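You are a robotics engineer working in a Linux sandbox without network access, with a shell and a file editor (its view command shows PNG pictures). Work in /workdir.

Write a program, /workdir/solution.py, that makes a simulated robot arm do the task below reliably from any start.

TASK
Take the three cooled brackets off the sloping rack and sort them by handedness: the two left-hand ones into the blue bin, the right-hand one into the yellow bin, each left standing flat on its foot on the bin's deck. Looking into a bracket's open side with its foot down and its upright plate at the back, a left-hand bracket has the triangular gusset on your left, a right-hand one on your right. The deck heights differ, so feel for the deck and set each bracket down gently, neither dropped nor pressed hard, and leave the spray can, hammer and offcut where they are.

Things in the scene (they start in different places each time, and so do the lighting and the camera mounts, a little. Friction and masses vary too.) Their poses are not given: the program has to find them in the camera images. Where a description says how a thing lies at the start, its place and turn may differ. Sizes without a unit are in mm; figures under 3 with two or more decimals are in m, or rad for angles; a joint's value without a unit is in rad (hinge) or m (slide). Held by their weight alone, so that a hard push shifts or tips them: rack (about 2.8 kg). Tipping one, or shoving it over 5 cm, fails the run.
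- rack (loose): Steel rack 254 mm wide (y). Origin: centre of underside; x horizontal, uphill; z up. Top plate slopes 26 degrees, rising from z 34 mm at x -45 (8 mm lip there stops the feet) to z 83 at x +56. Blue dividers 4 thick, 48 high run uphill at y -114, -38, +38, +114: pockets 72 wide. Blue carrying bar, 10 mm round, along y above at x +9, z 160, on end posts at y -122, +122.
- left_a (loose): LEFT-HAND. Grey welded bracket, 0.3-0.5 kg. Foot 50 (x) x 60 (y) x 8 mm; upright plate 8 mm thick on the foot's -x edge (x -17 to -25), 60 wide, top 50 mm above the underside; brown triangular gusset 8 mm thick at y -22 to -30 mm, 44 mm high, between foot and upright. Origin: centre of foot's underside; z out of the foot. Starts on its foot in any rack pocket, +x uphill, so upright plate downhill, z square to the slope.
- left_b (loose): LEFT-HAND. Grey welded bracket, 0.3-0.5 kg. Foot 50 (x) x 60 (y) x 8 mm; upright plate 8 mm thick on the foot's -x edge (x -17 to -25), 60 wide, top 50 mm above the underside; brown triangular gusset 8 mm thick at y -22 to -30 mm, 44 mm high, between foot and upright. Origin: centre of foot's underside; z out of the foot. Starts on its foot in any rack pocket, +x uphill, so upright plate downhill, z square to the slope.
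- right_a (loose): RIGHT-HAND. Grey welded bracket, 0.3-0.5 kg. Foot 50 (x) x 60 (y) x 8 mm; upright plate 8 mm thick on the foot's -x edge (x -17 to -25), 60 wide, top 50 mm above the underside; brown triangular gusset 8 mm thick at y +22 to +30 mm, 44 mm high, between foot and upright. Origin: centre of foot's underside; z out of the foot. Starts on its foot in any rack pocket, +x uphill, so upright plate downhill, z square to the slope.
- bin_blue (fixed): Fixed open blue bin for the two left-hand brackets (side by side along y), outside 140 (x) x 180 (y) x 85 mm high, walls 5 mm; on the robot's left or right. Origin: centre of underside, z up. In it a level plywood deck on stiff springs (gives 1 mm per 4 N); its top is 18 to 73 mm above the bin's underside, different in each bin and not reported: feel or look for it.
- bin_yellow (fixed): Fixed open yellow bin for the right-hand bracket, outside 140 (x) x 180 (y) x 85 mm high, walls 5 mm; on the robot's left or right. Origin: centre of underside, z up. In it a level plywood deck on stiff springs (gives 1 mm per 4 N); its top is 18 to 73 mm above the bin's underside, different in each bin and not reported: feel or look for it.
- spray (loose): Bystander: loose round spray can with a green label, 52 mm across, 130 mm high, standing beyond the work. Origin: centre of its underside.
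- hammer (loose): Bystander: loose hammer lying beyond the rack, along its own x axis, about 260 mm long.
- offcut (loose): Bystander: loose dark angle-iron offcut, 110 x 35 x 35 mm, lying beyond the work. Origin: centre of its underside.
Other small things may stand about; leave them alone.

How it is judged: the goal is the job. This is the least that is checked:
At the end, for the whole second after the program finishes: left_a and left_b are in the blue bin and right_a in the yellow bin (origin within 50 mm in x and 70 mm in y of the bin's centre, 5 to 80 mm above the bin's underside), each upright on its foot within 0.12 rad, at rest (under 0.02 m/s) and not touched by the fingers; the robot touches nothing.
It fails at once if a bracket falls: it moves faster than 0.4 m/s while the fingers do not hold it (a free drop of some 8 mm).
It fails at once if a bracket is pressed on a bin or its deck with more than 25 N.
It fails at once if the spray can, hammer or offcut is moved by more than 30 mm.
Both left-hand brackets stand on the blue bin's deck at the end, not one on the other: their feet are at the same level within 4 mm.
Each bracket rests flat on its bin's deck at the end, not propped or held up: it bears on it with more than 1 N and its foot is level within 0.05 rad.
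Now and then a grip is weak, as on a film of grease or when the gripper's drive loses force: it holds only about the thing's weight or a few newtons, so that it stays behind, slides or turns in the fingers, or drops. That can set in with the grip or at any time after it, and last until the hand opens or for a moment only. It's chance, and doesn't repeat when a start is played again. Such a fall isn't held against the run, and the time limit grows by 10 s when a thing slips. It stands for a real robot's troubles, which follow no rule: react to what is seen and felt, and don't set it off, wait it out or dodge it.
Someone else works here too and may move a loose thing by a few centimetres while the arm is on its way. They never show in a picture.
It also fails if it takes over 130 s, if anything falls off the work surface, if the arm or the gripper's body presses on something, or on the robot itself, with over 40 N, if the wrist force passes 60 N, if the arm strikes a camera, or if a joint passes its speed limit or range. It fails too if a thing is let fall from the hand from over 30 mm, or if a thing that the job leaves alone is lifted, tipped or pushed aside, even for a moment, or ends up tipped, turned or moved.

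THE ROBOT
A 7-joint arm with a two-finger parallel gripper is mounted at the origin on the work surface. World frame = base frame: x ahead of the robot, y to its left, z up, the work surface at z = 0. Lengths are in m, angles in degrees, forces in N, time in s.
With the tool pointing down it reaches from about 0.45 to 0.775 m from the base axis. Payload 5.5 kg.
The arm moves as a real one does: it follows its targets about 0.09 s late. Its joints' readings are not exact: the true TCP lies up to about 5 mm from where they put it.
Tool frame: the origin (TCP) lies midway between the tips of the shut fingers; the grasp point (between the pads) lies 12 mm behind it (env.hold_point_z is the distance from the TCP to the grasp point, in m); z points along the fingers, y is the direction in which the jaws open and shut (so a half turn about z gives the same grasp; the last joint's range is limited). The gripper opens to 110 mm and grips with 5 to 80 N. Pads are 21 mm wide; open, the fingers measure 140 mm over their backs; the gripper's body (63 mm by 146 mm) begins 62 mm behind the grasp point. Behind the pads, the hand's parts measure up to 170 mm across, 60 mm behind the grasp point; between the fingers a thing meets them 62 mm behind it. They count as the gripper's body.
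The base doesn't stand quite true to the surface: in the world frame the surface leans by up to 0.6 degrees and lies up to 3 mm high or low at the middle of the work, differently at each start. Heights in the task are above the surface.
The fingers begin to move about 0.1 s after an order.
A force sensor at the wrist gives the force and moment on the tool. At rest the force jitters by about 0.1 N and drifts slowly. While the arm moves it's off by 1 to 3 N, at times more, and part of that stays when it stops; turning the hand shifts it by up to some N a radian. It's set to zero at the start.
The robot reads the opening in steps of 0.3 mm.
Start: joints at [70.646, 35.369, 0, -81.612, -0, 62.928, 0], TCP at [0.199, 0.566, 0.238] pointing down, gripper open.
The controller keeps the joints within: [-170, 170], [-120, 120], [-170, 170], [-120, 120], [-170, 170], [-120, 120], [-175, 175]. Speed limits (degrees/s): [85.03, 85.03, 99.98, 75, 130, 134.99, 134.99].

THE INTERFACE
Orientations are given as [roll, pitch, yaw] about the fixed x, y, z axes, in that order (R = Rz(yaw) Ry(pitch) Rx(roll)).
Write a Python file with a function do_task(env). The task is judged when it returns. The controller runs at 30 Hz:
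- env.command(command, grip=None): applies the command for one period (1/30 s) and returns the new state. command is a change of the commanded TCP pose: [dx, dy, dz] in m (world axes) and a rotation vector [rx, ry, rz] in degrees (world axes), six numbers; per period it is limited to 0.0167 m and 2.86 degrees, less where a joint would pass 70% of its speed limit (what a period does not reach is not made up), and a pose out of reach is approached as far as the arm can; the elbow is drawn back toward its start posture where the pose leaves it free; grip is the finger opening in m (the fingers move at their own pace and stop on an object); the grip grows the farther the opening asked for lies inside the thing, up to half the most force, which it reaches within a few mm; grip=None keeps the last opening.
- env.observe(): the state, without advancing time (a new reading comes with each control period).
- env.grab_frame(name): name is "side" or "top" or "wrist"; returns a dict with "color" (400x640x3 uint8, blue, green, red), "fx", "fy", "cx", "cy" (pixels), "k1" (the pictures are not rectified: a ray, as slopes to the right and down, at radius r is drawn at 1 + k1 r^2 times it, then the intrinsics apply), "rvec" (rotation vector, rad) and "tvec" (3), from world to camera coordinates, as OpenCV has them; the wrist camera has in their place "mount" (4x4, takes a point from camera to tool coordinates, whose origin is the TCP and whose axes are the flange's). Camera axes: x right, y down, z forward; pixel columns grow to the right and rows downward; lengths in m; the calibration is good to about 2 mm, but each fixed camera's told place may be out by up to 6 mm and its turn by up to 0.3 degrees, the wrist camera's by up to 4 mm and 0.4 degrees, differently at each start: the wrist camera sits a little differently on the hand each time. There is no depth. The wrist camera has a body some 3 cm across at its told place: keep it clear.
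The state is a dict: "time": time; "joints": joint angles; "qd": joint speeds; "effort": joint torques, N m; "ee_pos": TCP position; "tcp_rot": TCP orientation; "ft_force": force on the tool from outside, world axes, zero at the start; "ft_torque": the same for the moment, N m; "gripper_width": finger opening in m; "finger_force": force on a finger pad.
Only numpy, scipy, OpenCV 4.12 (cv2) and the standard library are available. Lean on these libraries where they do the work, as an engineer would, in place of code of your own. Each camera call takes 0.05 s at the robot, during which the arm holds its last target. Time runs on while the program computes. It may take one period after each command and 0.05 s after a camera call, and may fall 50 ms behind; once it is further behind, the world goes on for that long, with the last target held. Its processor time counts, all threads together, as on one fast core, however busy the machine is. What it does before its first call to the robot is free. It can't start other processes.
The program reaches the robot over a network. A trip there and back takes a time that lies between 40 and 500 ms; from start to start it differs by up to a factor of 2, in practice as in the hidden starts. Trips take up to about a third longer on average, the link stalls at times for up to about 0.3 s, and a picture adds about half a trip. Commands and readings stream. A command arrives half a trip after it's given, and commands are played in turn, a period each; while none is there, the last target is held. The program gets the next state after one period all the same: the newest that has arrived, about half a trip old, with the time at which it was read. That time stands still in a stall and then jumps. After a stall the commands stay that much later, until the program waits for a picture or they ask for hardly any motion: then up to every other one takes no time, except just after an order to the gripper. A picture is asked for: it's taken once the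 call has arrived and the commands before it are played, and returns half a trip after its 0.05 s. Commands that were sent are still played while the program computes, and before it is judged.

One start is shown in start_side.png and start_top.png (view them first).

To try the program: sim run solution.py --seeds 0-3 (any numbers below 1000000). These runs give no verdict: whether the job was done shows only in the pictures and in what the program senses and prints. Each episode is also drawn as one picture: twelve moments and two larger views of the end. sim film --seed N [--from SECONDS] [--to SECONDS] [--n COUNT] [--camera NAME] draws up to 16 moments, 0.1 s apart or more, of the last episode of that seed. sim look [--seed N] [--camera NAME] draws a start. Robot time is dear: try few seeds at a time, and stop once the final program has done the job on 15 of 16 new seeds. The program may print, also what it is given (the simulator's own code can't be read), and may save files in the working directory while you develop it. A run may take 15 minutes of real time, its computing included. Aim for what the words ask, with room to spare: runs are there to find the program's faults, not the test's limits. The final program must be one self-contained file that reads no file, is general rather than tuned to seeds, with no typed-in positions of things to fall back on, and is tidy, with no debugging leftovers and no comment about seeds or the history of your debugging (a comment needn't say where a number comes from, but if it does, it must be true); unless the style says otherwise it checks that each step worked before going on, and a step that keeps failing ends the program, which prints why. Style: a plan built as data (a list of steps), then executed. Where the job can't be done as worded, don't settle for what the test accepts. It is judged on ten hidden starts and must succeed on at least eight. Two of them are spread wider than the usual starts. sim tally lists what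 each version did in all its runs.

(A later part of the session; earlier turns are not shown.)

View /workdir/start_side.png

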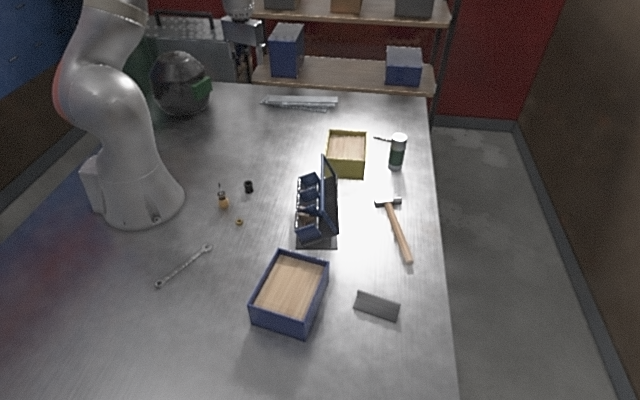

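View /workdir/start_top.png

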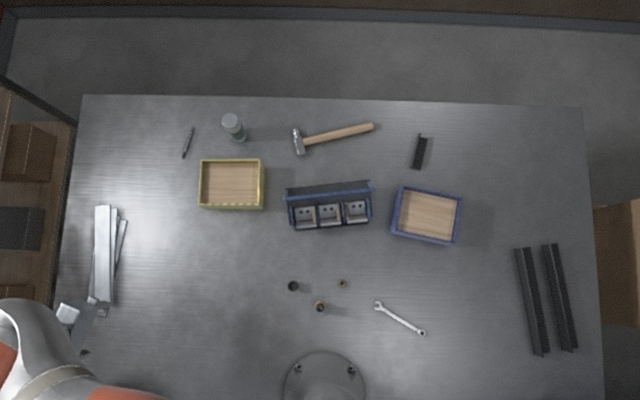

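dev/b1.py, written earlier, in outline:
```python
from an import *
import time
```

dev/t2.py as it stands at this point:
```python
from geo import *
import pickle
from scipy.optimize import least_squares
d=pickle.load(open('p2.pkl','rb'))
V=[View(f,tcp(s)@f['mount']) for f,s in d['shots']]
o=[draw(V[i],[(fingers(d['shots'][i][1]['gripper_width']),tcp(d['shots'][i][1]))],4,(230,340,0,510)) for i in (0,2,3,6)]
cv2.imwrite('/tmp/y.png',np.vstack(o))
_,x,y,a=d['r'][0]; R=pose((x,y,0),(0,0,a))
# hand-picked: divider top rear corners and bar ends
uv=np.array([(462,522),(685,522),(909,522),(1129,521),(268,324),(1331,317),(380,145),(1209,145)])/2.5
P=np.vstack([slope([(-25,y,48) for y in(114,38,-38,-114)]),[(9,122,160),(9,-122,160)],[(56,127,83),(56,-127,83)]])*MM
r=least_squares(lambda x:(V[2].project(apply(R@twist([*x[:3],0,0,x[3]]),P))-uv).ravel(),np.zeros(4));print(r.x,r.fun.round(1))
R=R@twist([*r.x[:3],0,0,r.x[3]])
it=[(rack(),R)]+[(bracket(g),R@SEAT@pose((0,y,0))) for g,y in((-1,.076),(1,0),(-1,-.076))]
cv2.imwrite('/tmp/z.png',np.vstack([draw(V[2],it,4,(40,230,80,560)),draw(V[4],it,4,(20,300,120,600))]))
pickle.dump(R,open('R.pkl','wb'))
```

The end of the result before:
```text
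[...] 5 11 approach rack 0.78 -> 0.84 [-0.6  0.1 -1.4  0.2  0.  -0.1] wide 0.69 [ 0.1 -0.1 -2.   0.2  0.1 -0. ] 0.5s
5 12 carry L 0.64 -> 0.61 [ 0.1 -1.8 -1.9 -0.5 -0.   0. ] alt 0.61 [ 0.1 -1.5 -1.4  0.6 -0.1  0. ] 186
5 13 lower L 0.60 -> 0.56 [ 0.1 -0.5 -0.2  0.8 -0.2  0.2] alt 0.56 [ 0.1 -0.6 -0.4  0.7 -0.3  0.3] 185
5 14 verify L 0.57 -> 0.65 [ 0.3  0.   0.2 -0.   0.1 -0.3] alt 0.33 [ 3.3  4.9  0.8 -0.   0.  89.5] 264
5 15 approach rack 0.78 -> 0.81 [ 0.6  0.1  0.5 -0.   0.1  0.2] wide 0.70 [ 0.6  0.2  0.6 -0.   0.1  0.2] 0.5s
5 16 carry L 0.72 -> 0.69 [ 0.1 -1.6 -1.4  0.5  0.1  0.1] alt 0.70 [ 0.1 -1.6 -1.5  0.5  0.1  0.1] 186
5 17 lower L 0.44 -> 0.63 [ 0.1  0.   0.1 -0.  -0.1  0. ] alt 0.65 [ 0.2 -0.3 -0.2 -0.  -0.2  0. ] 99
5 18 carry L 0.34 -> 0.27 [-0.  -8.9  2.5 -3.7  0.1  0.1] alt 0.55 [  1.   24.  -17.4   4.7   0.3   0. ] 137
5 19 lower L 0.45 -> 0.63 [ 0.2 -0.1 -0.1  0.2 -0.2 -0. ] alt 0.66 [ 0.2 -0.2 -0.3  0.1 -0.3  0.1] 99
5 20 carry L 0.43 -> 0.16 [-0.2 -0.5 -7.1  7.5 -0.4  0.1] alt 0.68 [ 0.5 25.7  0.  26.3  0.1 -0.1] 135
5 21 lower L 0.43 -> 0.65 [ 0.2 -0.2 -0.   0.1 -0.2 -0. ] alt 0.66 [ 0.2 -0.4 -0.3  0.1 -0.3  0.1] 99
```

```bash
cd /workdir/dev && cat > b2.py <<'E'
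from b1 import *
out=[]
r=load(4); i=14; sc,v,H,tool=scene_at(r,i); T0=[f for f in r['fits'] if f[0]==i][0][3]
o=H+[b for b in sc.bodies() if not(b[0] is SH['L'] and distance(b[1],T0)<.02)]
a=locate([(v,SH['L'],o)],T0,grid(span(12,1.5),span(12,1.5),span(3,3),rz=span(6,2)),1.0,(5,5,3,1,1,5),6); print(a[1],show(inv(T0)@a[0]),show(inv(sc.bins['blue'])@a[0]))
out.append(overlay(v,[(SH['L'],a[0])],5,o)[300:1000,700:1500])
out.append(cv2.resize(v.frame['color'],None,fx=5,fy=5,interpolation=cv2.INTER_CUBIC)[300:1000,700:1500])
r=load(2); i=11; sc,v,H,tool=scene_at(r,i); f=[f for f in r['fits'] if f[0]==i][0]
out.append(overlay(v,[(SH['L'],f[4])],3.5,H)[400:1100,300:1100])
r=load(0); i=10; sc,v,H,tool=scene_at(r,i); T0=[f for f in r['fits'] if f[0]==i][0][3]
a=locate([(v,SH['L'],H)],T0,grid(span(8,2),span(8,2),rz=span(6,3)),1.5,(5,5,3,1,1,5),2)
out.append(overlay(v,[(SH['L'],a[0])],5,H)[350:1050,1850:2650])
sheet(out,2)
out=[]
for n in range(6):
    r=load(n); v=View(r['frames'][1][1]); g=paint_maps(v)['green']
    out.append(np.hstack([v.frame['color'][80:280,180:480],cv2.cvtColor((g[80:280,180:480]*255).astype(np.uint8),8)]))
sheet(out,3,'/tmp/y.png')
E
python3 b2.py
```

View /tmp/z.png

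View /tmp/y.png

```text
0.4440615975670517 [-0.9  2.6 -2.8  0.  -0.3 -0.3] [ 7.1 44.6 21.5  0.1 -0.3 -0.3]
```

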